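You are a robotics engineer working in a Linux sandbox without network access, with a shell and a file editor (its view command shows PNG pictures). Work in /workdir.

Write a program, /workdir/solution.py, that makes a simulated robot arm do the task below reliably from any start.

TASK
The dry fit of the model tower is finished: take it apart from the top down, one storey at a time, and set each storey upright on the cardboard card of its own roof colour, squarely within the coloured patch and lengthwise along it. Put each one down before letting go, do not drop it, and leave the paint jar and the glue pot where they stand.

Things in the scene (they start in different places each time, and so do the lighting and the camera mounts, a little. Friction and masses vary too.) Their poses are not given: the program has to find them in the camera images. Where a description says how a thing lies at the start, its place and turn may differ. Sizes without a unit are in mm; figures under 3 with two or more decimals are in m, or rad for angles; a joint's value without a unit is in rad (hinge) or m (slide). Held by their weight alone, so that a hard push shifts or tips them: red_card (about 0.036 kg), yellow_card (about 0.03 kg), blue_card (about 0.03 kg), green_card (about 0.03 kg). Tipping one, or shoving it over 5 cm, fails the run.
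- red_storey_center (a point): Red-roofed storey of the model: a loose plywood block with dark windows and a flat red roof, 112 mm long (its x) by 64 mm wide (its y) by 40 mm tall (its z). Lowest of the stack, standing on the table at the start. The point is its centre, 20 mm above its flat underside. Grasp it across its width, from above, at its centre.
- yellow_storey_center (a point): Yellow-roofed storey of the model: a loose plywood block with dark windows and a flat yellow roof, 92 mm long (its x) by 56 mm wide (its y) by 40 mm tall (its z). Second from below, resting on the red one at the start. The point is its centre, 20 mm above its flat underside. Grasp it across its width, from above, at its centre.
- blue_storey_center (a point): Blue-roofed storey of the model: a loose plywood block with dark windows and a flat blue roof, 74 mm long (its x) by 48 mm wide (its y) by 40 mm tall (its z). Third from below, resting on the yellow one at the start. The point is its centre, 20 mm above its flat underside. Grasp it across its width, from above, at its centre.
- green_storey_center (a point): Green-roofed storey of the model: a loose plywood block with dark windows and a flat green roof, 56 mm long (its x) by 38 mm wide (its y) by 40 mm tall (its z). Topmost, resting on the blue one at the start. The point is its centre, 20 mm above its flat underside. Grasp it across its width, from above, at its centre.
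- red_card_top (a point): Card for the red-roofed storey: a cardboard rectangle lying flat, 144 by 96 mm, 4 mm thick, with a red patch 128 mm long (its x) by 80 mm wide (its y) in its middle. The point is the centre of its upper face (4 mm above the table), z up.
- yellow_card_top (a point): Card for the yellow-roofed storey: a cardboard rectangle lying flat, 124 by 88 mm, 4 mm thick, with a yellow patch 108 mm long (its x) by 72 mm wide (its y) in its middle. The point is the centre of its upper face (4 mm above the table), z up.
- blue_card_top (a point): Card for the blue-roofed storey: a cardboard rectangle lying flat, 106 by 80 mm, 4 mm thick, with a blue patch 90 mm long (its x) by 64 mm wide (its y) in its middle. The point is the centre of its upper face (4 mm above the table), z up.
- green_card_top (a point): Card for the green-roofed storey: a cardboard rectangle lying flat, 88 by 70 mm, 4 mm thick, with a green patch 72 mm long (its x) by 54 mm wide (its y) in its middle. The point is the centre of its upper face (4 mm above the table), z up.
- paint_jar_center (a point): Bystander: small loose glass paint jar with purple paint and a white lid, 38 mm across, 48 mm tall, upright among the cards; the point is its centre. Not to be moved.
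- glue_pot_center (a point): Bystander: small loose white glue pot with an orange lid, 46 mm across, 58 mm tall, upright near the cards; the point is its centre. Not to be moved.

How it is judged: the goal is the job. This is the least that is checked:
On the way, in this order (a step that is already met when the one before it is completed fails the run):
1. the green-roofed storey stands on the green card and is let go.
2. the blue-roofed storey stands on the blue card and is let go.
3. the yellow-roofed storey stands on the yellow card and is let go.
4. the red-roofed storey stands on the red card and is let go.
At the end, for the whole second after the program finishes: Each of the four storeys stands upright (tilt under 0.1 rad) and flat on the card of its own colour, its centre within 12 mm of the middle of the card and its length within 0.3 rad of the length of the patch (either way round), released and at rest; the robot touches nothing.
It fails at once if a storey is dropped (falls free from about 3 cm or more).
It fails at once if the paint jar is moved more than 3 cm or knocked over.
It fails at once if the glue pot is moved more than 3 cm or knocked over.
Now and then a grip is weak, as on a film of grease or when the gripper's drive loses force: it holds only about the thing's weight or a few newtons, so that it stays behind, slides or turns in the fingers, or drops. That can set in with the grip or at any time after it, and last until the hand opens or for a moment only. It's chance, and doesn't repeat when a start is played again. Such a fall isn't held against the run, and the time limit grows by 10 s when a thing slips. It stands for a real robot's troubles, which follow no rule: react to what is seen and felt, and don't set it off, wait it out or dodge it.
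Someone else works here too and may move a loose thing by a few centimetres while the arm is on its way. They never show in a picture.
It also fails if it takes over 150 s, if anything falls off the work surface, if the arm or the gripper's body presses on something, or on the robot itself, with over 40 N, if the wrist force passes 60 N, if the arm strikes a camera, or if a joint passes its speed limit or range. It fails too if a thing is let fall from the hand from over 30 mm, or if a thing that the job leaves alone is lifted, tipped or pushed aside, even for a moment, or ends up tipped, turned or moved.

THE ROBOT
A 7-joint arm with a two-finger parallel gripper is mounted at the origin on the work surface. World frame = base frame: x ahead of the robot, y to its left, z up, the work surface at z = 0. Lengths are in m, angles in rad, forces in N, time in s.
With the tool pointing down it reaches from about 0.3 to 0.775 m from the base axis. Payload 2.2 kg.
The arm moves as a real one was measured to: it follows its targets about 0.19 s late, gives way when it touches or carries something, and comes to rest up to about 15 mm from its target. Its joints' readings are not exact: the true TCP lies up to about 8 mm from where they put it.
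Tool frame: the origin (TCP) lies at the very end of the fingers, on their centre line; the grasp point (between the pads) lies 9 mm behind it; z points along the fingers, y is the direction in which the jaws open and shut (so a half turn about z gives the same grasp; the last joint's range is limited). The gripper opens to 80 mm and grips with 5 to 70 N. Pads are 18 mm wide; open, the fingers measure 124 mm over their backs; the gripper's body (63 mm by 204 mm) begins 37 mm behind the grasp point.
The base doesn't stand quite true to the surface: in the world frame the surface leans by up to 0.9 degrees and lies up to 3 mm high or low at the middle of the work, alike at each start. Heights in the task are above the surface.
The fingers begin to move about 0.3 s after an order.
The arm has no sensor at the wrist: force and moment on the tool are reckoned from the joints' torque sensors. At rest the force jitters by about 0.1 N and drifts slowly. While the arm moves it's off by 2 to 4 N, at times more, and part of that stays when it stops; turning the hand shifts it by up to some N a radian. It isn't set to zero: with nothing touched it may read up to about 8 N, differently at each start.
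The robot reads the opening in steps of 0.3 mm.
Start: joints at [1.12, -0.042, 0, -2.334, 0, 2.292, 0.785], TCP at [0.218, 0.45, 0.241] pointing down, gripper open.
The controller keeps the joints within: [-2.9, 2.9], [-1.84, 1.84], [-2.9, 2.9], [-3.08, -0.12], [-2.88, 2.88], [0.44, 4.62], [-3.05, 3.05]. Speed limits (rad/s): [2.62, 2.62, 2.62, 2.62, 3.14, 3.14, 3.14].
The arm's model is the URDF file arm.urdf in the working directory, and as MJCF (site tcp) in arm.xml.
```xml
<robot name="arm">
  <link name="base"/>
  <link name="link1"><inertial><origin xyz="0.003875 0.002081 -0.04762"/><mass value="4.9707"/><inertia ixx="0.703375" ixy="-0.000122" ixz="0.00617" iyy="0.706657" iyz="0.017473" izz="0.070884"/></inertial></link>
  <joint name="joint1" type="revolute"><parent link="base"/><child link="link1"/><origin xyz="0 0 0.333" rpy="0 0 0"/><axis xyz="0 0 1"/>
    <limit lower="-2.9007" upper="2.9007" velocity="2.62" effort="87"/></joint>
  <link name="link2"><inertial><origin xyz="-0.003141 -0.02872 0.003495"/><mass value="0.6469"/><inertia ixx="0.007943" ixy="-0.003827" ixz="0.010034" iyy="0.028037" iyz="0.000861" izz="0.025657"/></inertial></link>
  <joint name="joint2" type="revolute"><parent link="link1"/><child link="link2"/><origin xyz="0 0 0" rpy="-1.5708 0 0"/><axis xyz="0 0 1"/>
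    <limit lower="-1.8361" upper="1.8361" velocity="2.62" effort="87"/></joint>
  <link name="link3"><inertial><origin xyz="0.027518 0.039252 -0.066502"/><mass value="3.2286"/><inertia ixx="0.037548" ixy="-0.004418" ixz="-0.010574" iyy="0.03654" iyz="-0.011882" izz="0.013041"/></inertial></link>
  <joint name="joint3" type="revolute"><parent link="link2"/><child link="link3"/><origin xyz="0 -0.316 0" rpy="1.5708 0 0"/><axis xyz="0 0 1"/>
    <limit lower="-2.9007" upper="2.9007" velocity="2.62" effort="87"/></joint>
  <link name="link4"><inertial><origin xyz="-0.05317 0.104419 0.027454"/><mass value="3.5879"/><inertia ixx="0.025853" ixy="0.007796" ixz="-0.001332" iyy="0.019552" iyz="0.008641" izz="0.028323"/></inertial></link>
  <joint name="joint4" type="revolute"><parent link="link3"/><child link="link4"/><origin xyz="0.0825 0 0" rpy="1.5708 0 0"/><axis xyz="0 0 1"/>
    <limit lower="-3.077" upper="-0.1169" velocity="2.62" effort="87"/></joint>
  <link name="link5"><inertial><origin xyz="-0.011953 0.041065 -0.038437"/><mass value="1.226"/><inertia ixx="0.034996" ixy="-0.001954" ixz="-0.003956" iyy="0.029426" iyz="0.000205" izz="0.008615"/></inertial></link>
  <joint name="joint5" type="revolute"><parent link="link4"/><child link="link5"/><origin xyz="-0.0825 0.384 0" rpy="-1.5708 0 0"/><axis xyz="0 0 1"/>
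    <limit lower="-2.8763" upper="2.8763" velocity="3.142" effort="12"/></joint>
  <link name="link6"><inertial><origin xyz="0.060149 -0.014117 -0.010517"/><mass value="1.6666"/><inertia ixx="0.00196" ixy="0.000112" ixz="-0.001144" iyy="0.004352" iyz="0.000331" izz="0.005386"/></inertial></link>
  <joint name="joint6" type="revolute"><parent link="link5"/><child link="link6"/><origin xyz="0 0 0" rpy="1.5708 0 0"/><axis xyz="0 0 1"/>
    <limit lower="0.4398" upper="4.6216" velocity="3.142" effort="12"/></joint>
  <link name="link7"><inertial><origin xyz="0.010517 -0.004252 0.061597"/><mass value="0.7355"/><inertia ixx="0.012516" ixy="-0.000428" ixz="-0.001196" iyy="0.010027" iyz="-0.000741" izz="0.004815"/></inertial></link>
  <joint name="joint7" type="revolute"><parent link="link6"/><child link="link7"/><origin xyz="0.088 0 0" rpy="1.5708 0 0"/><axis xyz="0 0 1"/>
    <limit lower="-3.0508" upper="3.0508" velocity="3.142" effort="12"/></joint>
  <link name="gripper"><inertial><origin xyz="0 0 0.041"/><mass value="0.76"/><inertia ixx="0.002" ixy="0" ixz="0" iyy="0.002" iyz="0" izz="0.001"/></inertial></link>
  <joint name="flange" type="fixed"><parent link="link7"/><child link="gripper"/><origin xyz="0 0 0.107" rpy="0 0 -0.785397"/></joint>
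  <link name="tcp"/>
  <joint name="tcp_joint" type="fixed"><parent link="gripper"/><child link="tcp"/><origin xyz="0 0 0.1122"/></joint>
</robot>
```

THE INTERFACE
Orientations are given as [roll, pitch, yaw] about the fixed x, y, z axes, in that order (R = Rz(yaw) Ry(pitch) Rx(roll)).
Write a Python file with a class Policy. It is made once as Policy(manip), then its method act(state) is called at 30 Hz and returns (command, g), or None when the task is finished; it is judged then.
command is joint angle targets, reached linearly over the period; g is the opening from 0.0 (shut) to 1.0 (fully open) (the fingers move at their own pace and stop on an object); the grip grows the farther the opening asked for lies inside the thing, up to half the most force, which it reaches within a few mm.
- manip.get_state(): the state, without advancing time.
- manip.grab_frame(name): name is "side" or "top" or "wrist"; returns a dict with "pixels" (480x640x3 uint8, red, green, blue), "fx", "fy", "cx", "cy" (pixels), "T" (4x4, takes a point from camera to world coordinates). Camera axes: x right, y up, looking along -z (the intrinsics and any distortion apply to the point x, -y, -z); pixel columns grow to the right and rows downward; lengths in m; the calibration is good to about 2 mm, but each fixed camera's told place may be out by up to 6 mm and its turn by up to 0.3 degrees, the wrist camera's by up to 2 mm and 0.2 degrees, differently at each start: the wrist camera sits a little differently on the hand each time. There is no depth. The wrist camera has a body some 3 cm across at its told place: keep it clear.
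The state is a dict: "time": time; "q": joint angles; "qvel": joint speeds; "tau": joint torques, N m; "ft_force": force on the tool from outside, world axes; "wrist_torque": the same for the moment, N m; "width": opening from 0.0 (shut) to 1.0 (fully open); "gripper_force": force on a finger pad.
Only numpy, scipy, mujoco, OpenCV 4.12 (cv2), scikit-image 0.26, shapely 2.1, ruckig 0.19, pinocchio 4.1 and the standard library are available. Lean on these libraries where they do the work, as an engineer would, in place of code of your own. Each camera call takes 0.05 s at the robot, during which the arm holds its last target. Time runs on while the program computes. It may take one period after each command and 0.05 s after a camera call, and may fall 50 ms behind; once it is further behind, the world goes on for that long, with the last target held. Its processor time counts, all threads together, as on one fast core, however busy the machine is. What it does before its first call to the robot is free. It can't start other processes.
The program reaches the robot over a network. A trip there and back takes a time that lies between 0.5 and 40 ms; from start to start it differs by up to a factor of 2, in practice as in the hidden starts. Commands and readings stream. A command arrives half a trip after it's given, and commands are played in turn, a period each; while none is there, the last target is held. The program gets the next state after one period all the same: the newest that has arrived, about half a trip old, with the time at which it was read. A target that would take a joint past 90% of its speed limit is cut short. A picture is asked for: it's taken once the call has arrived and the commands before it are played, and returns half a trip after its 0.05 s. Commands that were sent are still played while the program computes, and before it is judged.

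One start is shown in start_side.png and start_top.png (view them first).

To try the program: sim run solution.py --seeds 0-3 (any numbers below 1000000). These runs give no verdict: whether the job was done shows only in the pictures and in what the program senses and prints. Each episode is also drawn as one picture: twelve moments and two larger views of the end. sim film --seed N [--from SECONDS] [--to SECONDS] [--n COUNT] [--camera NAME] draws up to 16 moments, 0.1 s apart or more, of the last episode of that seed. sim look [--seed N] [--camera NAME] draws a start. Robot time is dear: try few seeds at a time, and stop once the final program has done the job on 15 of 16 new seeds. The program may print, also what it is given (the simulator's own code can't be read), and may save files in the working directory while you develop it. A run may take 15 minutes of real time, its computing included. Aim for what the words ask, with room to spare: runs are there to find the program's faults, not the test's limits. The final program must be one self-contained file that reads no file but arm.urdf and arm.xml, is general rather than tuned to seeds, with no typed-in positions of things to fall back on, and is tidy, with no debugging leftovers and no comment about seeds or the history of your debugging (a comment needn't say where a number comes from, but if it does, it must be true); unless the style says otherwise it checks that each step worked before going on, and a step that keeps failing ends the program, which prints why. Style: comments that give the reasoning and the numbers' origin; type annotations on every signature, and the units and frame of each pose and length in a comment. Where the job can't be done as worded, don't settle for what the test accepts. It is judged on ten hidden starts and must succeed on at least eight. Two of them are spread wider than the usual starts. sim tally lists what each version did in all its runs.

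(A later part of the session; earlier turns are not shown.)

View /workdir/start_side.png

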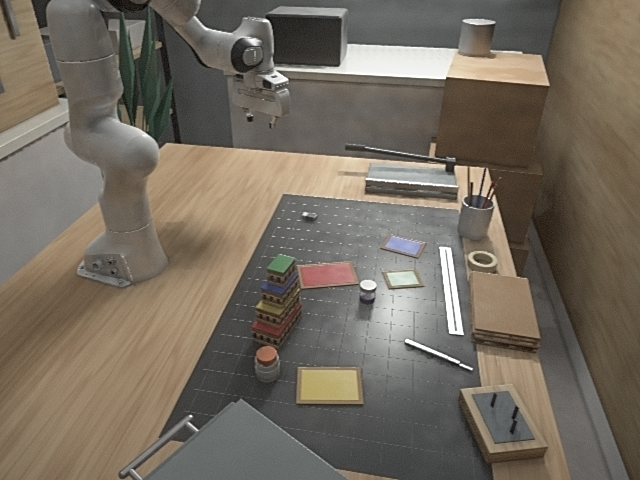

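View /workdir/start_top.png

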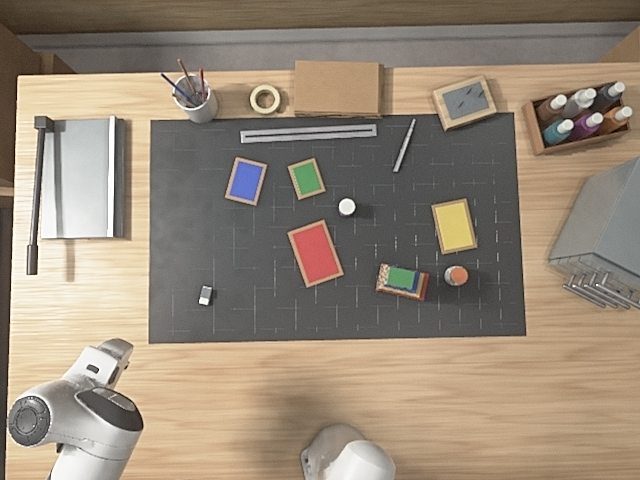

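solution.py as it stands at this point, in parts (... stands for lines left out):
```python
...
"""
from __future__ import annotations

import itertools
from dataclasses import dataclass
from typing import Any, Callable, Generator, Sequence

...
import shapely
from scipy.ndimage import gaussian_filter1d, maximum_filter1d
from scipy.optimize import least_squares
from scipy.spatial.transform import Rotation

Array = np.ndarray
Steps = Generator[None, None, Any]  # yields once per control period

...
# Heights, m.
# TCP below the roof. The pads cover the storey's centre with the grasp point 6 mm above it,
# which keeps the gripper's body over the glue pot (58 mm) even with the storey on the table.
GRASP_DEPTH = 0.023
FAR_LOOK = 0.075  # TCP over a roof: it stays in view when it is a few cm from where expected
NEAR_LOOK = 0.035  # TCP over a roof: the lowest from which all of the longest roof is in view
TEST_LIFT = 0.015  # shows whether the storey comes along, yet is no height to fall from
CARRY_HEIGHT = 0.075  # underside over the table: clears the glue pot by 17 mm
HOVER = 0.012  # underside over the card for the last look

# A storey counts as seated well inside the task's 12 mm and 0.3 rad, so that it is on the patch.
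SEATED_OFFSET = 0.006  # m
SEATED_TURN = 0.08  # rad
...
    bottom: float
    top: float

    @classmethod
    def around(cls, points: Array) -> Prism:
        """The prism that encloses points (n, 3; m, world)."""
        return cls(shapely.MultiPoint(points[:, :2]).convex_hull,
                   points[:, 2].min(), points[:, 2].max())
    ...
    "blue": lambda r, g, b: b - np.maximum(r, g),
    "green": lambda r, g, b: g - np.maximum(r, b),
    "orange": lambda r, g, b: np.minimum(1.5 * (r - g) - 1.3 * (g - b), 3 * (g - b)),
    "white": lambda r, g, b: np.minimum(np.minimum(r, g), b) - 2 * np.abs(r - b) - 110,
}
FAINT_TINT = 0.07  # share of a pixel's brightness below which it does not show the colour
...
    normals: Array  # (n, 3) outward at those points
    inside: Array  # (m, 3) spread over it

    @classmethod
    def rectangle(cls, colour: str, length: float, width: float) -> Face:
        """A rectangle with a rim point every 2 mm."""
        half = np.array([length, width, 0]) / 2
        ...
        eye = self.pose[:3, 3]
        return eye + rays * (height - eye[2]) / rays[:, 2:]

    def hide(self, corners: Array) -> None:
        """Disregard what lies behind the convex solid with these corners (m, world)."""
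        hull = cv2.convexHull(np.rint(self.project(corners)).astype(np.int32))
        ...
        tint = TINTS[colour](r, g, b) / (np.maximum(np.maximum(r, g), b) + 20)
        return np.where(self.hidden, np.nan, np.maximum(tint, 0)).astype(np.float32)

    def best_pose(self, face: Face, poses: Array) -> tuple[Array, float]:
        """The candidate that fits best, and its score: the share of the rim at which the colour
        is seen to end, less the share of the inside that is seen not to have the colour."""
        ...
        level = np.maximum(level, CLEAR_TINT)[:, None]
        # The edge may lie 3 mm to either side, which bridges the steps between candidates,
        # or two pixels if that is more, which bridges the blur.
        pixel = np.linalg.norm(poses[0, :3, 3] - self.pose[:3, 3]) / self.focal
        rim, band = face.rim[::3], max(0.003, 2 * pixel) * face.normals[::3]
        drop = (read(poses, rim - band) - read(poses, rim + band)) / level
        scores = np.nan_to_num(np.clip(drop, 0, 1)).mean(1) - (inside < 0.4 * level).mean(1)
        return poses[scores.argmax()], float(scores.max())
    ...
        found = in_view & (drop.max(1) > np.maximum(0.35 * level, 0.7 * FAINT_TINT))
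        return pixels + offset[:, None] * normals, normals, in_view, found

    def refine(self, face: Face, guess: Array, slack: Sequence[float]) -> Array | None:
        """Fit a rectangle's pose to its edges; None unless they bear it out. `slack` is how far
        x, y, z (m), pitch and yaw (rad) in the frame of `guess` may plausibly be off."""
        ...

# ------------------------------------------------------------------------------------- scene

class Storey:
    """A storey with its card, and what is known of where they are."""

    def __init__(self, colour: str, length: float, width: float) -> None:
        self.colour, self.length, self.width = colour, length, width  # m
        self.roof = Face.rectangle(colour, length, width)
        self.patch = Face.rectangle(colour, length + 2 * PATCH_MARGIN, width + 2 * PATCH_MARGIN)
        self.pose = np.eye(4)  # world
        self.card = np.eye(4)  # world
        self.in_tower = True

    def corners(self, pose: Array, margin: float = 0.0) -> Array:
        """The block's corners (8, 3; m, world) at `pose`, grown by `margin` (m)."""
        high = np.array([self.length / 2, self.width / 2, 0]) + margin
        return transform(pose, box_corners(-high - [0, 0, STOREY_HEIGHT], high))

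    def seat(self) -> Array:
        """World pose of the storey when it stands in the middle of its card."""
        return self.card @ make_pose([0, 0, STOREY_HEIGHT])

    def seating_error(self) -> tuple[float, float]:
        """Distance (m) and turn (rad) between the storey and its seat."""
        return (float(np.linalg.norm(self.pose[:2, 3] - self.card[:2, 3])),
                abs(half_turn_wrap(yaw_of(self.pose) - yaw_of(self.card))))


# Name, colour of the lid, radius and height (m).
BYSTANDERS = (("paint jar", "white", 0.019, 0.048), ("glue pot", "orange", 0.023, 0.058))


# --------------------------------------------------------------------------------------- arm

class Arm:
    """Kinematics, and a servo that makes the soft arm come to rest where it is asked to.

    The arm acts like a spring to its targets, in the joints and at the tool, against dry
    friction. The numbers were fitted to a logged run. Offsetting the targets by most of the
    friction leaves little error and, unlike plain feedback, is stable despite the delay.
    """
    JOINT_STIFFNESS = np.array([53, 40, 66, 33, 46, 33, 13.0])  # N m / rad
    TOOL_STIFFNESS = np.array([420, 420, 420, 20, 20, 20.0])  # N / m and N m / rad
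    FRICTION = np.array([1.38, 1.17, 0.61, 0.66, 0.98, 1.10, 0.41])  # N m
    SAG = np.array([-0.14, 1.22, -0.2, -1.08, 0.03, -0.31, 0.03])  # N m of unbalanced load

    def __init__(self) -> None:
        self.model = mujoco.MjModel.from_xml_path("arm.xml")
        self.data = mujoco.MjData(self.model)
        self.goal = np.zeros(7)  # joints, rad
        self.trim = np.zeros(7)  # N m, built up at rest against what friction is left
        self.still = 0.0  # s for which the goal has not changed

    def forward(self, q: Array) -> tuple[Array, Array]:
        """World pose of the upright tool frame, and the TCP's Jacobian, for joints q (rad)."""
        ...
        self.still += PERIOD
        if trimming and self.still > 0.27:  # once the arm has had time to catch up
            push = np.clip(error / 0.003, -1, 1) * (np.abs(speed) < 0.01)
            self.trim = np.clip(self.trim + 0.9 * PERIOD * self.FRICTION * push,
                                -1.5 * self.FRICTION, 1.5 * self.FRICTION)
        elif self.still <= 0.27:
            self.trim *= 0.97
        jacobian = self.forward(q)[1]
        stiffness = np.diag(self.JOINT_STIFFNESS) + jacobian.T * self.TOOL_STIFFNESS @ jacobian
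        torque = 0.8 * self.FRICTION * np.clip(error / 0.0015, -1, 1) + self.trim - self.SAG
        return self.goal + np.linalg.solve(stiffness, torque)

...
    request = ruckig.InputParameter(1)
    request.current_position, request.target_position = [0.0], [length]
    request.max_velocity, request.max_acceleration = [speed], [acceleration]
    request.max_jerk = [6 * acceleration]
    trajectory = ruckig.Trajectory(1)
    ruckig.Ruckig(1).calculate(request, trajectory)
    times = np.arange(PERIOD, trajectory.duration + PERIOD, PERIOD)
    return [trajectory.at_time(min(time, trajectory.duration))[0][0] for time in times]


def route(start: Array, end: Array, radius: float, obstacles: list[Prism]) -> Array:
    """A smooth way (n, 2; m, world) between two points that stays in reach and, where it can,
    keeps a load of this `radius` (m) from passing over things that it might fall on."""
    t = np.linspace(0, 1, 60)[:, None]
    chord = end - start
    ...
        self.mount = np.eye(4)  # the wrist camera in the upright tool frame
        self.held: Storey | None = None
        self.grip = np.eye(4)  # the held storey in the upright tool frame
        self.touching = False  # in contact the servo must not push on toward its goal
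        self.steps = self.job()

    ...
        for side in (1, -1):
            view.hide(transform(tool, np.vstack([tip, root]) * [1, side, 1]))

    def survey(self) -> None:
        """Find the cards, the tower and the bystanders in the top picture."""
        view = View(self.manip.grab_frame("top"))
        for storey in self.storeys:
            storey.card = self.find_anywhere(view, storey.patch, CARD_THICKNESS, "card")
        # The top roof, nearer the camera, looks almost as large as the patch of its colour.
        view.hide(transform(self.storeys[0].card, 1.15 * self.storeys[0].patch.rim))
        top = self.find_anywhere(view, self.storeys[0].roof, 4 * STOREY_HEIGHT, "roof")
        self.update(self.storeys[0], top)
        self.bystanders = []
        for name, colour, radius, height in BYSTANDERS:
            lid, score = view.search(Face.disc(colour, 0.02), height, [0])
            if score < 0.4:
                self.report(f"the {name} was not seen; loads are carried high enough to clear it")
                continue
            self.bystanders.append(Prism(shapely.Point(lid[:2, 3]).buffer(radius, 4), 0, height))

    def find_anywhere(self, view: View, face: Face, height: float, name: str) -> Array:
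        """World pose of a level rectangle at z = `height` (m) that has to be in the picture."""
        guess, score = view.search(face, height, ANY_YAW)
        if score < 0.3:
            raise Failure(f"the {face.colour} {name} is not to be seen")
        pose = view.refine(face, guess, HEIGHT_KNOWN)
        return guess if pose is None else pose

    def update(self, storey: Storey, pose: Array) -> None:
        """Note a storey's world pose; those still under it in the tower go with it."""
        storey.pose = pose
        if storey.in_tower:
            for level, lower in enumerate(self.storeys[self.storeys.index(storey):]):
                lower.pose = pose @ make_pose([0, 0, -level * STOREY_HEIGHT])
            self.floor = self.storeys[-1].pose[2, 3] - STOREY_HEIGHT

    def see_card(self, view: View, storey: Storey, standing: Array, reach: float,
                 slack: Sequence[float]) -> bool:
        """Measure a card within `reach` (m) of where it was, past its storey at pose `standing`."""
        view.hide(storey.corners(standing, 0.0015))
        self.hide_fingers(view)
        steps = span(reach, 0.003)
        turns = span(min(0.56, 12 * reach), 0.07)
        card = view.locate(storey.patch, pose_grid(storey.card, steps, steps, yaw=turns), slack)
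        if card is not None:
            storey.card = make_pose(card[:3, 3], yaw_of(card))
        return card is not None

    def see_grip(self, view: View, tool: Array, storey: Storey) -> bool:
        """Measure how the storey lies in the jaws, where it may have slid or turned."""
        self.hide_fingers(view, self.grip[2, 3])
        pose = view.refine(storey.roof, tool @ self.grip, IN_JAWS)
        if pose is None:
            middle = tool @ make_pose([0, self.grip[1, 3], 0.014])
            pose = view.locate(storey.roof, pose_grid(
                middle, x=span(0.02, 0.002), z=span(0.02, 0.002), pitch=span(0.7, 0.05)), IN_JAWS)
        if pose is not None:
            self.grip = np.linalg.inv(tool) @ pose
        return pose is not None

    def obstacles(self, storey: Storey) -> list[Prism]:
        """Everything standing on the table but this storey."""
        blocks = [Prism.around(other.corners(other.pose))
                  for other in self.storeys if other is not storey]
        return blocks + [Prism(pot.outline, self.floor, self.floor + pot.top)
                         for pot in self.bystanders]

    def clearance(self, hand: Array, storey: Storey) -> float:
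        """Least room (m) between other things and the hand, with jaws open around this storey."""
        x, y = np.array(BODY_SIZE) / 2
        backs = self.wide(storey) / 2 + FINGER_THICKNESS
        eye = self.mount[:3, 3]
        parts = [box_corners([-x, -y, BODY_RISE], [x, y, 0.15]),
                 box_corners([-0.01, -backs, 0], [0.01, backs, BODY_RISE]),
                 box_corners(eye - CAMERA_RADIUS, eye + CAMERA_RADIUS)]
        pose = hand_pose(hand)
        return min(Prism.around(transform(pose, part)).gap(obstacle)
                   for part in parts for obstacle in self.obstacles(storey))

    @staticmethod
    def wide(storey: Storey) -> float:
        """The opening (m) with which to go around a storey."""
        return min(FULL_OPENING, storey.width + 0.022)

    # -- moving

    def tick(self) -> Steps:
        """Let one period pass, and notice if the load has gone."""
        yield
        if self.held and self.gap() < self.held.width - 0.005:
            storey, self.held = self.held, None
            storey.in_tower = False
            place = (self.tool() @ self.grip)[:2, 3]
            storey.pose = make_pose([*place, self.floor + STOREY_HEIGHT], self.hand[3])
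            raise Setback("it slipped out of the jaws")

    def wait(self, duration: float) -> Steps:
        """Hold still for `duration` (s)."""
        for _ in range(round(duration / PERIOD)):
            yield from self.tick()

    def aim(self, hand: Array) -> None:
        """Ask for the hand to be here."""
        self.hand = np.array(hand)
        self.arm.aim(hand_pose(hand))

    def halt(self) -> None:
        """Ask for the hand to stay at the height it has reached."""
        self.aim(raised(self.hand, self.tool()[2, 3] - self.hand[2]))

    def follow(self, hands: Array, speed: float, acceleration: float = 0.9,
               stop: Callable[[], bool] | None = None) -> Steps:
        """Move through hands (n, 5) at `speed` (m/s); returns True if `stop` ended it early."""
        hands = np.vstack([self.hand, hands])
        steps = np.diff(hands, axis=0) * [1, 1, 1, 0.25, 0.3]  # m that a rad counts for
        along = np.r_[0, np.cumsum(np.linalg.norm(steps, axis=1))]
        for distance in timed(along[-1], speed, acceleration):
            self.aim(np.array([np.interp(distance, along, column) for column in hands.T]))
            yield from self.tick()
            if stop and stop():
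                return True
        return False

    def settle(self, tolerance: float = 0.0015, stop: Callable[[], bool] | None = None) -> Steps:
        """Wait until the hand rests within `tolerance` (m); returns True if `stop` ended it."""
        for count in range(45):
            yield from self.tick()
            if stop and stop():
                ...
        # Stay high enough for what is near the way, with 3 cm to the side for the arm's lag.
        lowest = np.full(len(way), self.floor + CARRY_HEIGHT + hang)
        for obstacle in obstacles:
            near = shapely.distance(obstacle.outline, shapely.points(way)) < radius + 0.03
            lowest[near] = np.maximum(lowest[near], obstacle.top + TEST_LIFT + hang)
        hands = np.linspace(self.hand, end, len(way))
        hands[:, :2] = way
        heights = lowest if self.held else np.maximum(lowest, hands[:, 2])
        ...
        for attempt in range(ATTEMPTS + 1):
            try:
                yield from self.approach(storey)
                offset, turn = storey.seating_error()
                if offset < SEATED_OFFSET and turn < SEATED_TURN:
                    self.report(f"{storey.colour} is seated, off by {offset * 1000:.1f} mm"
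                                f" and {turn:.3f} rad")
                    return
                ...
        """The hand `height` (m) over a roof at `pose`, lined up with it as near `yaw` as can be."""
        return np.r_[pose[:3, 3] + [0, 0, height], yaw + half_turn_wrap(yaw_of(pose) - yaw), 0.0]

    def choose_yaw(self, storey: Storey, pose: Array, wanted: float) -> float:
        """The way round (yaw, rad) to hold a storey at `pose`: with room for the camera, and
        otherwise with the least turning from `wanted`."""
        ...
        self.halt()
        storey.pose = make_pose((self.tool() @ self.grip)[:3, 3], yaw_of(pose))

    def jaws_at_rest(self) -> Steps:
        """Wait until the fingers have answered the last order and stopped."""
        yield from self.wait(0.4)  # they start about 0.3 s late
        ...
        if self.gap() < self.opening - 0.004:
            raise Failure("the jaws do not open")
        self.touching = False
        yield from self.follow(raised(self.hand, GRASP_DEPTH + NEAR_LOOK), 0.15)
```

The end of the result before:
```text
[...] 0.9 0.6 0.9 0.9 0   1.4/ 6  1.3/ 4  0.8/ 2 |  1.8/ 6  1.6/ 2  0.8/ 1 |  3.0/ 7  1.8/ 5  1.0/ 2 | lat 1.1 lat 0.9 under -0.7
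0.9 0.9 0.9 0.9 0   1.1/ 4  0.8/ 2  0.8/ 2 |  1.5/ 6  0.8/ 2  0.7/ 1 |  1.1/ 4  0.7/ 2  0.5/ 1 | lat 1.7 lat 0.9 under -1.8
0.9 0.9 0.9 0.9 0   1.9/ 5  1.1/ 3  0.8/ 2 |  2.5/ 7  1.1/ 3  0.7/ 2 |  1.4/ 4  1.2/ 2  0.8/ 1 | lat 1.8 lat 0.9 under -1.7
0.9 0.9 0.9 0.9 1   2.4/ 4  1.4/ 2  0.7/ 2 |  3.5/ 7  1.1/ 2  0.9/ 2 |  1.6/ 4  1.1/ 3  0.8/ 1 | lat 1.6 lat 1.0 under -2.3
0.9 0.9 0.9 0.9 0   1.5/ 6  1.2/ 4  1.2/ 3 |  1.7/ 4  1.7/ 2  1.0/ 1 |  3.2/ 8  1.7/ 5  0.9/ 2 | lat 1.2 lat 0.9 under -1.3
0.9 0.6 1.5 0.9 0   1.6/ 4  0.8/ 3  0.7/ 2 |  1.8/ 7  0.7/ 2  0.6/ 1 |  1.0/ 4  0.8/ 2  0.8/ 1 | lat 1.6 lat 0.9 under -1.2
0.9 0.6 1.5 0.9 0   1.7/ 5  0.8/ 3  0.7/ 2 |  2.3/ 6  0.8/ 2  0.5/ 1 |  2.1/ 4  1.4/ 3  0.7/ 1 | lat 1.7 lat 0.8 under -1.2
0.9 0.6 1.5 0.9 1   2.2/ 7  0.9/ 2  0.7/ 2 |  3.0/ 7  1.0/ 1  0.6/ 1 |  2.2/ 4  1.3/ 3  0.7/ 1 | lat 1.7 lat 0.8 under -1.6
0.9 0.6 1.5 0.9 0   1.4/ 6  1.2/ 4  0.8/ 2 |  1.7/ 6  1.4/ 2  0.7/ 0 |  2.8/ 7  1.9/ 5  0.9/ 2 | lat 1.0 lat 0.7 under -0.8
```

```bash
cd /workdir; cat > dev/ed.py <<'EOF'
class Ed:
    def __init__(s,f='solution.py'): s.f=f; s.s=open(f).read()
    def rep(s,a,b):
        assert s.s.count(a)==1,(s.s.count(a),a); s.s=s.s.replace(a,b)
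    def between(s,a,b,new):
        assert s.s.count(a)==1,(s.s.count(a),a)
        i=s.s.index(a); j=s.s.index(b,i) if b else len(s.s); s.s=s.s[:i]+new+s.s[j:]
    def save(s): open(s.f,'w').write(s.s)
EOF
python - <<'EOF'
import sys; sys.path.insert(0,'dev')
from ed import Ed
e=Ed()
e.rep('''GRASP_DEPTH = 0.023
''','''GRASP_DEPTH = 0.023
SHALLOW_DEPTH = 0.007  # instead, to keep the body over two storeys (80 mm) beside a card
''')
e.between('# A storey counts as seated','SQUEEZE =','''# A storey counts as seated if it is all on the patch, and well inside the task's 12 mm and 0.3 rad.
SEATED_OFFSET = 0.007  # m
SEATED_TURN = 0.1  # rad

''')
e.rep('''    "white": lambda''','''    "wood": lambda r, g, b: 2 * np.minimum(r - g, g - b),
    "white": lambda''')
e.rep('''    def refine(self, face''','''    def hide_rim(self, face: Face, pose: Array) -> None:
        """Disregard the edges that a face at this world pose shows, lest they pass for those
        of another face of its colour."""
        pixels, _, _, found = self.edges(self.tint(face.colour), face, pose, 0.002)
        radius = round(0.0035 / self.pixel_size(pose))
        for u, v in np.rint(pixels[found]).astype(int).tolist():
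            cv2.circle(self.hidden, (u, v), radius, 1, -1)

    def refine(self, face''')
e.rep('''        pixel = np.linalg.norm(poses[0, :3, 3] - self.pose[:3, 3]) / self.focal
        rim, band = face.rim[::3], max(0.003, 2 * pixel) * face.normals[::3]
''','''        rim, band = face.rim[::3], max(0.003, 2 * self.pixel_size(poses[0])) * face.normals[::3]
''')
e.rep('''    def hide(self, corners''','''    def pixel_size(self, pose: Array) -> float:
        """The length (m) that a pixel covers at a world pose."""
        return float(np.linalg.norm(pose[:3, 3] - self.pose[:3, 3]) / self.focal)

    def copy(self) -> View:
        """The same picture with a mask of its own."""
        view = copy.copy(self)
        view.hidden = self.hidden.copy()
        return view

    def hide(self, corners''')
e.rep('import itertools\n','import copy\nimport itertools\n')
e.rep('''    def best_pose(self''','''    def mean_tint(self, colour: str, points: Array) -> float:
        """The mean strength of a colour at points (n, 3; m, world), zero for hidden ones."""
        pixels = self.project(points).astype(np.float32)[None]
        return float(np.nan_to_num(cv2.remap(self.tint(colour), pixels, None, 0)).mean())

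    def best_pose(self''')
e.between('class Storey:','# Name, colour of the lid','''class Storey:
    """A storey with its card, and what is known of where they are."""

    def __init__(self, colour: str, length: float, width: float) -> None:
        self.colour = colour
        self.length, self.width = length, width  # m along its frame's x, and y where the jaws shut
        self.pose = np.eye(4)  # world
        self.card = np.eye(4)  # world
        self.in_tower = True

    @property
    def roof(self) -> Face:
        """The coloured roof, in the storey's frame."""
        return Face.rectangle(self.colour, self.length, self.width)

    @property
    def patch(self) -> Face:
        """The coloured patch, in the card's frame."""
        return Face.rectangle(self.colour, self.length + 2 * PATCH_MARGIN,
                              self.width + 2 * PATCH_MARGIN)

    def set_crosswise(self, crosswise: bool) -> None:
        """Lay the frames of storey and card so that the jaws span the length, or the width."""
        if crosswise != (self.length < self.width):
            quarter = make_pose([0, 0, 0], np.pi / 2)
            self.length, self.width = self.width, self.length
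            self.pose, self.card = self.pose @ quarter, self.card @ quarter

    def corners(self, pose: Array, margin: float = 0.0) -> Array:
        """The block's corners (8, 3; m, world) at `pose`, grown by `margin` (m)."""
        high = np.array([self.length / 2, self.width / 2, 0]) + margin
        return transform(pose, box_corners(-high - [0, 0, STOREY_HEIGHT], high))

    def seat(self) -> Array:
        """World pose of the storey when it stands in the middle of its card."""
        return self.card @ make_pose([0, 0, STOREY_HEIGHT])

    def seating_error(self) -> tuple[float, float]:
        """Distance (m) and turn (rad) between the storey and its seat."""
        return (float(np.linalg.norm(self.pose[:2, 3] - self.card[:2, 3])),
                abs(half_turn_wrap(yaw_of(self.pose) - yaw_of(self.card))))

    def seated(self) -> bool:
        """Whether it stands squarely within its patch."""
        offset, turn = self.seating_error()
        reach = np.abs(transform(np.linalg.inv(self.card), self.corners(self.pose)))[:, :2].max(0)
        overhang = (reach - np.array([self.length, self.width]) / 2).max()
        return bool(offset < SEATED_OFFSET and turn < SEATED_TURN and overhang < PATCH_MARGIN)


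''')
e.rep('''    @classmethod
    def rectangle(''','''    @classmethod
    @functools.cache
    def rectangle(''')
e.rep('import itertools\n','import functools\nimport itertools\n')
e.between('    JOINT_STIFFNESS =','\n    def __init__(self) -> None:','''    JOINT_STIFFNESS = np.array([57, 43, 72, 36, 50, 36, 14.0])  # N m / rad
    TOOL_STIFFNESS = np.array([385, 385, 385, 22, 22, 22.0])  # N / m and N m / rad
    FRICTION = np.array([1.1, 1.5, 1.0, 0.85, 1.1, 1.05, 0.43])  # N m
    SAG = np.array([0, 1.7, 0, -1.15, 0, -0.28, 0])  # N m of load that the arm does not balance
''')
e.rep('fitted to a logged run','fitted to logged motion')
e.rep('self.trim + 0.9 * PERIOD','self.trim + 1.2 * PERIOD')
e.rep('self.trim *= 0.97','self.trim *= 0.9')
e.rep('torque = 0.8 *','torque = 0.9 *')
e.between('    request.max_jerk','    times = np','''    trajectory = ruckig.Trajectory(1)
    for rise in (6.0, 5.83, 6.31):  # 1/s; ruckig can fail when a move lies just between two cases
        request.max_jerk = [rise * acceleration]
        with contextlib.suppress(ruckig.RuckigError):
            ruckig.Ruckig(1).calculate(request, trajectory)
            break
    else:
        raise Failure("no trajectory was found for a move")
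''')
e.rep('import copy\n','import contextlib\nimport copy\n')
e.rep('''        self.touching = False  # in contact''','''        self.lean = 0.0  # rad of pitch in the grip that is there when the storey stands level
        self.margin = 0.003  # m of room wanted between the hand and other things
        self.touching = False  # in contact''')
e.between('    def survey(self)','    def obstacles(self','''    def survey(self) -> None:
        """Find the cards, the tower and the bystanders in the top picture."""
        view = View(self.manip.grab_frame("top"))
        for storey in self.storeys[1:]:
            storey.card = self.find_anywhere(view, storey.patch, CARD_THICKNESS, "card")
        # The top roof, nearer the camera, looks almost as large as the patch of its colour.
        # Of the two, the patch is the one with cardboard all round it.
        top, masked = self.storeys[0], view.copy()
        first = self.find_anywhere(view, top.patch, CARD_THICKNESS, "card")
        masked.hide(transform(first, 1.15 * top.patch.rim))
        second, score = masked.search(top.patch, CARD_THICKNESS, ANY_YAW)
        border = top.patch.rim + PATCH_MARGIN / 2 * top.patch.normals
        top.card = max([first, second] if score > 0.3 else [first],
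                       key=lambda pose: view.mean_tint("wood", transform(pose, border)))
        view.hide(transform(top.card, 1.15 * top.patch.rim))
        self.update(top, self.find_anywhere(view, top.roof, 4 * STOREY_HEIGHT, "roof"))
        for name, colour, radius, height in BYSTANDERS:
            lid, score = view.search(Face.disc(colour, 0.02), height, [0])
            if score < 0.4:
                self.report(f"the {name} was not seen; loads are carried high enough to clear it")
                continue
            self.bystanders.append(Prism(shapely.Point(lid[:2, 3]).buffer(radius, 4), 0, height))

    def find_anywhere(self, view: View, face: Face, height: float, name: str) -> Array:
        """World pose of a level rectangle at z = `height` (m) that has to be in the picture."""
        guess, score = view.search(face, height, ANY_YAW)
        if score < 0.3:
            raise Failure(f"the {face.colour} {name} is not to be seen")
        pose = view.refine(face, guess, HEIGHT_KNOWN)
        return guess if pose is None else pose

    def register(self, shift: Array) -> None:
        """Move what only the top camera has seen by the shift (x, y; m) that the wrist camera
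        finds for the tower, unless that is more than the two can disagree by."""
        if np.linalg.norm(shift) < 0.018:
            for storey in self.storeys:
                storey.card[:2, 3] += shift
            self.bystanders = [Prism(translate(pot.outline, *shift), pot.bottom, pot.top)
                               for pot in self.bystanders]

    def under(self, storey: Storey) -> list[Storey]:
        """The storeys on which this one rests, from the top down."""
        return self.storeys[self.storeys.index(storey) + 1:] if storey.in_tower else []

    def update(self, storey: Storey, pose: Array) -> None:
        """Note the world pose of a standing storey, and the heights that follow from it."""
        storey.pose = make_pose(pose[:3, 3], yaw_of(pose))
        if not storey.in_tower:
            return
        self.floor = pose[2, 3] - STOREY_HEIGHT * (len(self.under(storey)) + 1)
        above = storey.pose
        for lower in self.under(storey):
            if np.linalg.norm(lower.pose[:2, 3] - above[:2, 3]) > 0.02:  # it cannot be that far
                along = yaw_of(storey.pose) + np.pi / 2 * (storey.length < storey.width)
                lower.pose = make_pose(above[:3, 3], along)
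            lower.pose[2, 3] = above[2, 3] - STOREY_HEIGHT
            above = lower.pose

    def see_roof(self, storey: Storey, reach: float, depth: float) -> bool:
        """Measure a standing storey within `reach` sideways and `depth` in height (m) of where
        it was, and what it stands on."""
        view, _ = self.look()
        self.hide_fingers(view)
        masked = view.copy()
        masked.hide_rim(storey.patch, storey.card)
        steps = span(reach, 0.003)
        poses = pose_grid(storey.pose, steps, steps, span(depth, 0.007),
                          span(min(0.56, 12 * reach), 0.07))
        pose = masked.locate(storey.roof, poses, HEIGHT_FREE)
        if pose is None:
            return False
        self.update(storey, pose)
        if not storey.in_tower and storey.seating_error()[0] < 0.04:
            self.see_card(view, storey, storey.pose, 0.03, HEIGHT_KNOWN)
        # The storeys are set back from each other. The ledges show how, roughly, which matters
        # for the room beside the tower.
        above = storey
        for lower in self.under(storey):
            view.hide(above.corners(above.pose))
            middle = make_pose([*above.pose[:2, 3], lower.pose[2, 3]], yaw_of(lower.pose))
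            guess, score = view.best_pose(lower.roof, pose_grid(
                middle, span(0.012, 0.002), span(0.002, 0.002), yaw=span(0.04, 0.04)))
            if score > 0.05:
                lower.pose = guess
            above = lower
        return True

    def see_card(self, view: View, storey: Storey, standing: Array, reach: float,
                 slack: Sequence[float]) -> bool:
        """Measure a card within `reach` (m) of where it was, past its storey at pose `standing`."""
        view = view.copy()
        view.hide(storey.corners(standing, 0.0015))
        self.hide_fingers(view)
        steps = span(reach, 0.003)
        turns = span(min(0.56, 12 * reach), 0.07)
        card = view.locate(storey.patch, pose_grid(storey.card, steps, steps, yaw=turns), slack)
        if card is not None:
            storey.card = make_pose(card[:3, 3], yaw_of(card))
        return card is not None

    def see_grip(self, view: View, tool: Array, storey: Storey) -> bool:
        """Measure how the storey lies in the jaws, where it may have slid or turned."""
        view = view.copy()
        self.hide_fingers(view, self.grip[2, 3])
        view.hide_rim(storey.patch, storey.card)
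        pose = view.refine(storey.roof, tool @ self.grip, IN_JAWS)
        if pose is None:
            middle = tool @ make_pose([0, self.grip[1, 3], 0.014])
            pose = view.locate(storey.roof, pose_grid(
                middle, x=span(0.02, 0.002), z=span(0.02, 0.002), pitch=span(0.7, 0.05)), IN_JAWS)
        if pose is not None:
            self.grip = np.linalg.inv(tool) @ pose
        return pose is not None

    def see_load_and_card(self, storey: Storey, reach: float, slack: Sequence[float]) -> bool:
        """Measure the held storey and its card in one picture; True if the card was found."""
        view, tool = self.look()
        # Each is needed to mask the other, so the card is measured before and after.
        self.see_card(view, storey, tool @ self.grip, reach, slack)
        self.see_grip(view, tool, storey)
        return self.see_card(view, storey, tool @ self.grip, reach, slack)

''')
e.rep('from scipy.spatial.transform import Rotation\n','from scipy.spatial.transform import Rotation\nfrom shapely.affinity import translate\n')
e.rep('''            near = shapely.distance(obstacle.outline, shapely.points(way)) < radius + 0.03
            lowest[near] = np.maximum(lowest[near], obstacle.top + TEST_LIFT + hang)
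''','''            distance = shapely.distance(obstacle.outline, shapely.points(way)) - 0.03
            for extent, below in ((radius, hang), (np.hypot(*BODY_SIZE) / 2, -BODY_RISE)):
                near = distance < extent
                lowest[near] = np.maximum(lowest[near], obstacle.top + TEST_LIFT + below)
''')
e.rep('''                offset, turn = storey.seating_error()
                if offset < SEATED_OFFSET and turn < SEATED_TURN:
''','''                if storey.seated():
                    offset, turn = storey.seating_error()
''')
e.between('    def choose_yaw(self','    def jaws_at_rest','''    def room(self, storey: Storey, pose: Array, yaw: float, depth: float) -> float:
        """Room (m) round a hand near `yaw` (rad) that grasps the storey at a world pose with
        the TCP `depth` (m) below the roof."""
        return self.clearance(self.over(pose, yaw, -depth), storey)

    def choose_yaw(self, storey: Storey, pose: Array, wanted: float, depth: float) -> float:
        """The way round (yaw, rad) to hold a storey at `pose`: with room for the camera, and
        otherwise with the least turning from `wanted`."""
        return min(usable_yaws(pose), key=lambda yaw: abs(yaw - wanted)
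                   + 400 * max(0.02 - self.room(storey, pose, yaw, depth), 0))

    def choose_grasp(self, storey: Storey) -> float:
        """Set which way the jaws span the storey, and return the grasp's depth (m).

        Across the width and at the centre is best. But the gripper's body is 204 mm long, and
        would land on the tower if the card lies close beside it. Then the grasp is made higher
        up or, if the storey is short enough for the jaws, over its length."""
        def least_room(grasp: tuple[bool, float]) -> float:
            storey.set_crosswise(grasp[0])
            room = min(max(self.room(storey, pose, yaw, grasp[1]) for yaw in usable_yaws(pose))
                       for pose in (storey.pose, storey.seat()))
            return min(room, self.margin + 0.001)  # among those with enough, the first wins

        storey.card[2, 3] = self.floor + CARD_THICKNESS
        grasps = [(False, GRASP_DEPTH), (False, SHALLOW_DEPTH)]
        if max(storey.length, storey.width) < FULL_OPENING - 0.016:
            grasps.insert(1, (True, GRASP_DEPTH))
        crosswise, depth = max(grasps, key=least_room)
        storey.set_crosswise(crosswise)
        if (crosswise, depth) != grasps[0]:
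            how = "over its length" if crosswise else "near its roof"
            self.report(f"{storey.colour}: room is tight, so it is grasped {how}")
        return depth

    def approach(self, storey: Storey) -> Steps:
        """Bring the open hand just over a storey, lined up with it, and measure it from there."""
        self.opening = self.wide(storey)
        if np.linalg.norm(self.hand[:2] - storey.pose[:2, 3]) > 0.02:
            wanted = (self.hand[3] + half_turn_wrap(yaw_of(storey.card))) / 2
            yaw = self.choose_yaw(storey, storey.pose, wanted, GRASP_DEPTH)
            yield from self.travel(self.over(storey.pose, yaw, FAR_LOOK), storey)
            expected = storey.pose
            if not self.see_roof(storey, 0.045, 0.007):
                yield from self.seek(storey)
            elif storey is self.storeys[0] and storey.in_tower:
                self.register(storey.pose[:2, 3] - expected[:2, 3])
        for _ in range(4):
            yield from self.move(self.over(storey.pose, self.hand[3], NEAR_LOOK))
            if not (self.see_roof(storey, 0.009, 0) or self.see_roof(storey, 0.045, 0)):
                yield from self.seek(storey)
            elif np.linalg.norm(self.hand[:2] - storey.pose[:2, 3]) < 0.008:
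                return
        raise Setback("its roof could not be measured")

    def seek(self, storey: Storey) -> Steps:
        """Look from higher up for a storey that is not where it was thought to be."""
        self.report(f"{storey.colour}: looking for it")
        height = storey.pose[2, 3]
        yield from self.move(np.r_[self.hand[:2], max(height + 0.12, 0.22), self.hand[3], 0])
        view, _ = self.look()
        self.hide_fingers(view)
        view.hide_rim(storey.patch, storey.card)
        guess, score = view.search(storey.roof, height, ANY_YAW)
        pose = view.refine(storey.roof, guess, HEIGHT_FREE) if score > 0.3 else None
        if pose is None:
            raise Setback("it is not to be seen")
        self.update(storey, pose)
        yaw = self.choose_yaw(storey, storey.pose, self.hand[3], GRASP_DEPTH)
        yield from self.travel(self.over(storey.pose, yaw, FAR_LOOK), storey)

    def pick(self, storey: Storey) -> Steps:
        """Grasp the storey under the hand and lift it a little, checking that it comes along."""
        depth = self.choose_grasp(storey)
        yaw = self.choose_yaw(storey, storey.pose, self.hand[3], depth)
        if abs(yaw - self.hand[3]) > 0.3:
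            yield from self.travel(self.over(storey.pose, yaw, NEAR_LOOK), storey)
            yield from self.approach(storey)
        grasp = self.over(storey.pose, yaw, -depth)
        yield from self.move(raised(grasp, depth + 0.012), 0.1, 0.002)
        if not (yield from self.descend(grasp, 0.07)):
            yield from self.move(raised(grasp, depth + NEAR_LOOK))
            raise Setback("the fingers met something on the way down")
        self.touching = True
        self.opening = storey.width - SQUEEZE
        yield from self.jaws_at_rest()
        if abs(self.gap() - storey.width) > 0.004:
            gap = self.gap()
            yield from self.release(storey)
            raise Setback(f"the jaws closed to {gap * 1000:.0f} mm")
        self.held = storey
        self.grip = make_pose([0, 0, storey.pose[2, 3] - self.tool()[2, 3]])
        self.see_grip(*self.look(), storey)
        # The surface's lean and the errors of the joint readings come to no more than this.
        self.lean = float(np.clip(pitch_of(self.grip), -0.04, 0.04))
        before, rest = self.grip, self.tool() @ self.grip
        self.touching = False
        yield from self.move(raised(self.hand, TEST_LIFT), 0.06)
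        seen = self.see_grip(*self.look(), storey)
        change = np.linalg.inv(before) @ self.grip
        if not seen or abs(change[2, 3]) > 0.003 or abs(pitch_of(change)) > 0.08:
            yield from self.touch_down(storey, rest)
            yield from self.release(storey)
            raise Setback("it slid in the jaws on lifting")

    def hand_for(self, pose: Array, yaw: float) -> Array:
        """The hand, near `yaw` (rad), that stands the held storey level at a world pose."""
        level = self.over(pose, yaw, 0)
        tool = make_pose(level[:3], level[3], self.lean) @ np.linalg.inv(self.grip)
        return np.r_[tool[:3, 3], yaw + half_turn_wrap(yaw_of(tool) - yaw), pitch_of(tool)]

    def carry(self, storey: Storey) -> Steps:
        """Take the held storey to its card and measure the card past it."""
        yaw = self.choose_yaw(storey, storey.seat(), self.hand[3], self.grip[2, 3])
        # The load hides what is under it; held back a little, it shows the card's outer end.
        for back in (0.02, 0.06, -0.02, 0.1):
            end = raised(self.hand_for(storey.seat(), yaw), CARRY_HEIGHT - CARD_THICKNESS)
            end[:2] -= back * np.array([np.cos(yaw), np.sin(yaw)])
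            yield from self.travel(end, storey)
            storey.in_tower = False
            if self.see_load_and_card(storey, 0.048, HEIGHT_FREE):
                self.floor = storey.card[2, 3] - CARD_THICKNESS
                return
        raise Failure(f"the {storey.colour} card is not to be seen from above it")

    def roomiest_seat(self, storey: Storey) -> Array:
        """World pose for the storey on its card: the middle, unless the hand has no room there.
        If it has to go far off the middle, it is set right afterwards with another grasp."""
        def cost(pose: Array) -> float:
            room = self.clearance(self.hand_for(pose, self.hand[3]), storey)
            return 4 * max(self.margin - room, 0) + np.linalg.norm(pose[:3, 3] - seat[:3, 3])

        seat = storey.seat()
        if cost(seat) == 0:
            return seat
        return min(pose_grid(seat, span(0.003, 0.003), span(0.028, 0.002)), key=cost)

    def place(self, storey: Storey) -> Steps:
        """Lower the held storey to its card, check the aim from close by, set it down, let go."""
        for _ in range(4):
            hover = raised(self.hand_for(self.roomiest_seat(storey), self.hand[3]), HOVER)
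            yield from self.follow(np.r_[hover[:2], self.hand[2], hover[3:]], 0.2)
            free = yield from self.descend(hover, 0.12)
            if free and not self.see_load_and_card(storey, 0.006, HEIGHT_KNOWN):
                self.report(f"{storey.colour}: the card is not where it was")
            elif free and (yield from self.touch_down(storey, self.roomiest_seat(storey))):
                yield from self.release(storey)
                return
            else:
                self.report(f"{storey.colour}: something is in the way over the card")
                self.margin += 0.005
            self.touching = False
            yield from self.carry(storey)
        raise Failure(f"the {storey.colour} storey cannot be brought down to its card")

    def touch_down(self, storey: Storey, pose: Array) -> Steps:
        """Lower the held storey to world pose `pose` until it bears on what is under it.
        Returns False if the hand was stopped with the storey still in the air."""
        down = self.hand_for(pose, self.hand[3])
        yield from self.move(np.r_[down[:2], max(self.hand[2], down[2] + 0.004), down[3:]],
                             0.05, 0.0015)
        felt = self.pushed_up(CONTACT_FORCE)

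        def landed() -> bool:
            # A weak grip lets the storey ride up in the jaws unfelt, so the depth ends it too.
            return felt() or self.tool()[2, 3] < down[2] - 0.005

        self.touching = True
        yield from self.follow(raised(down, -0.015), 0.018, 0.3, landed)
        self.halt()
        if self.hand[2] > down[2] + 0.005:  # early: has the storey slid down in the jaws?
            self.see_grip(*self.look(), storey)
        now = self.tool() @ self.grip
        storey.pose = make_pose([*now[:2, 3], pose[2, 3]], yaw_of(now))
        lowest = storey.corners(now)[:, 2].min()
        return bool(lowest < pose[2, 3] - STOREY_HEIGHT + 0.005)

''')
e.rep('''yield from self.follow(raised(self.hand, GRASP_DEPTH + NEAR_LOOK), 0.15)''','''yield from self.follow(raised(self.hand, storey.pose[2, 3] + NEAR_LOOK - self.hand[2]), 0.15)''')
e.rep('tolerance: float = 0.0015, stop','tolerance: float = 0.002, stop')
e.rep('HOVER = 0.012','HOVER = 0.010')
e.save()
EOF
python - <<'EOF'
import sys,pickle,glob,numpy as np,cv2
sys.path.insert(0,'/workdir')
from solution import *
log,fr=pickle.load(open('/workdir/dev/explore.pkl','rb'))
class M:
    def grab_frame(s,n): return s.f
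m=M();o=[]
for fn in sorted(glob.glob('/workdir/dev/tops/*.png'))[::2]:
    m.f=dict(fr[0]);m.f['pixels']=cv2.imread(fn)[...,::-1].copy()
    P=Policy(m);P.state=fr[0]['state'];P.survey();v=View(m.f);g=P.storeys[0]
    border = g.patch.rim + PATCH_MARGIN / 2 * g.patch.normals
    q=make_pose(v.on_plane(v.project(g.pose[None,:3,3]),.004)[0],yaw_of(g.pose))
    o.append([v.mean_tint('wood',transform(p,border)) for p in (g.card,q)])
o=np.array(o);print(o.min(0),o.max(0),(o[:,0]-o[:,1]).min())
EOF
```

```text
[0.03524641 0.        ] [0.14477308 0.16505244] -0.07400759309530258
```

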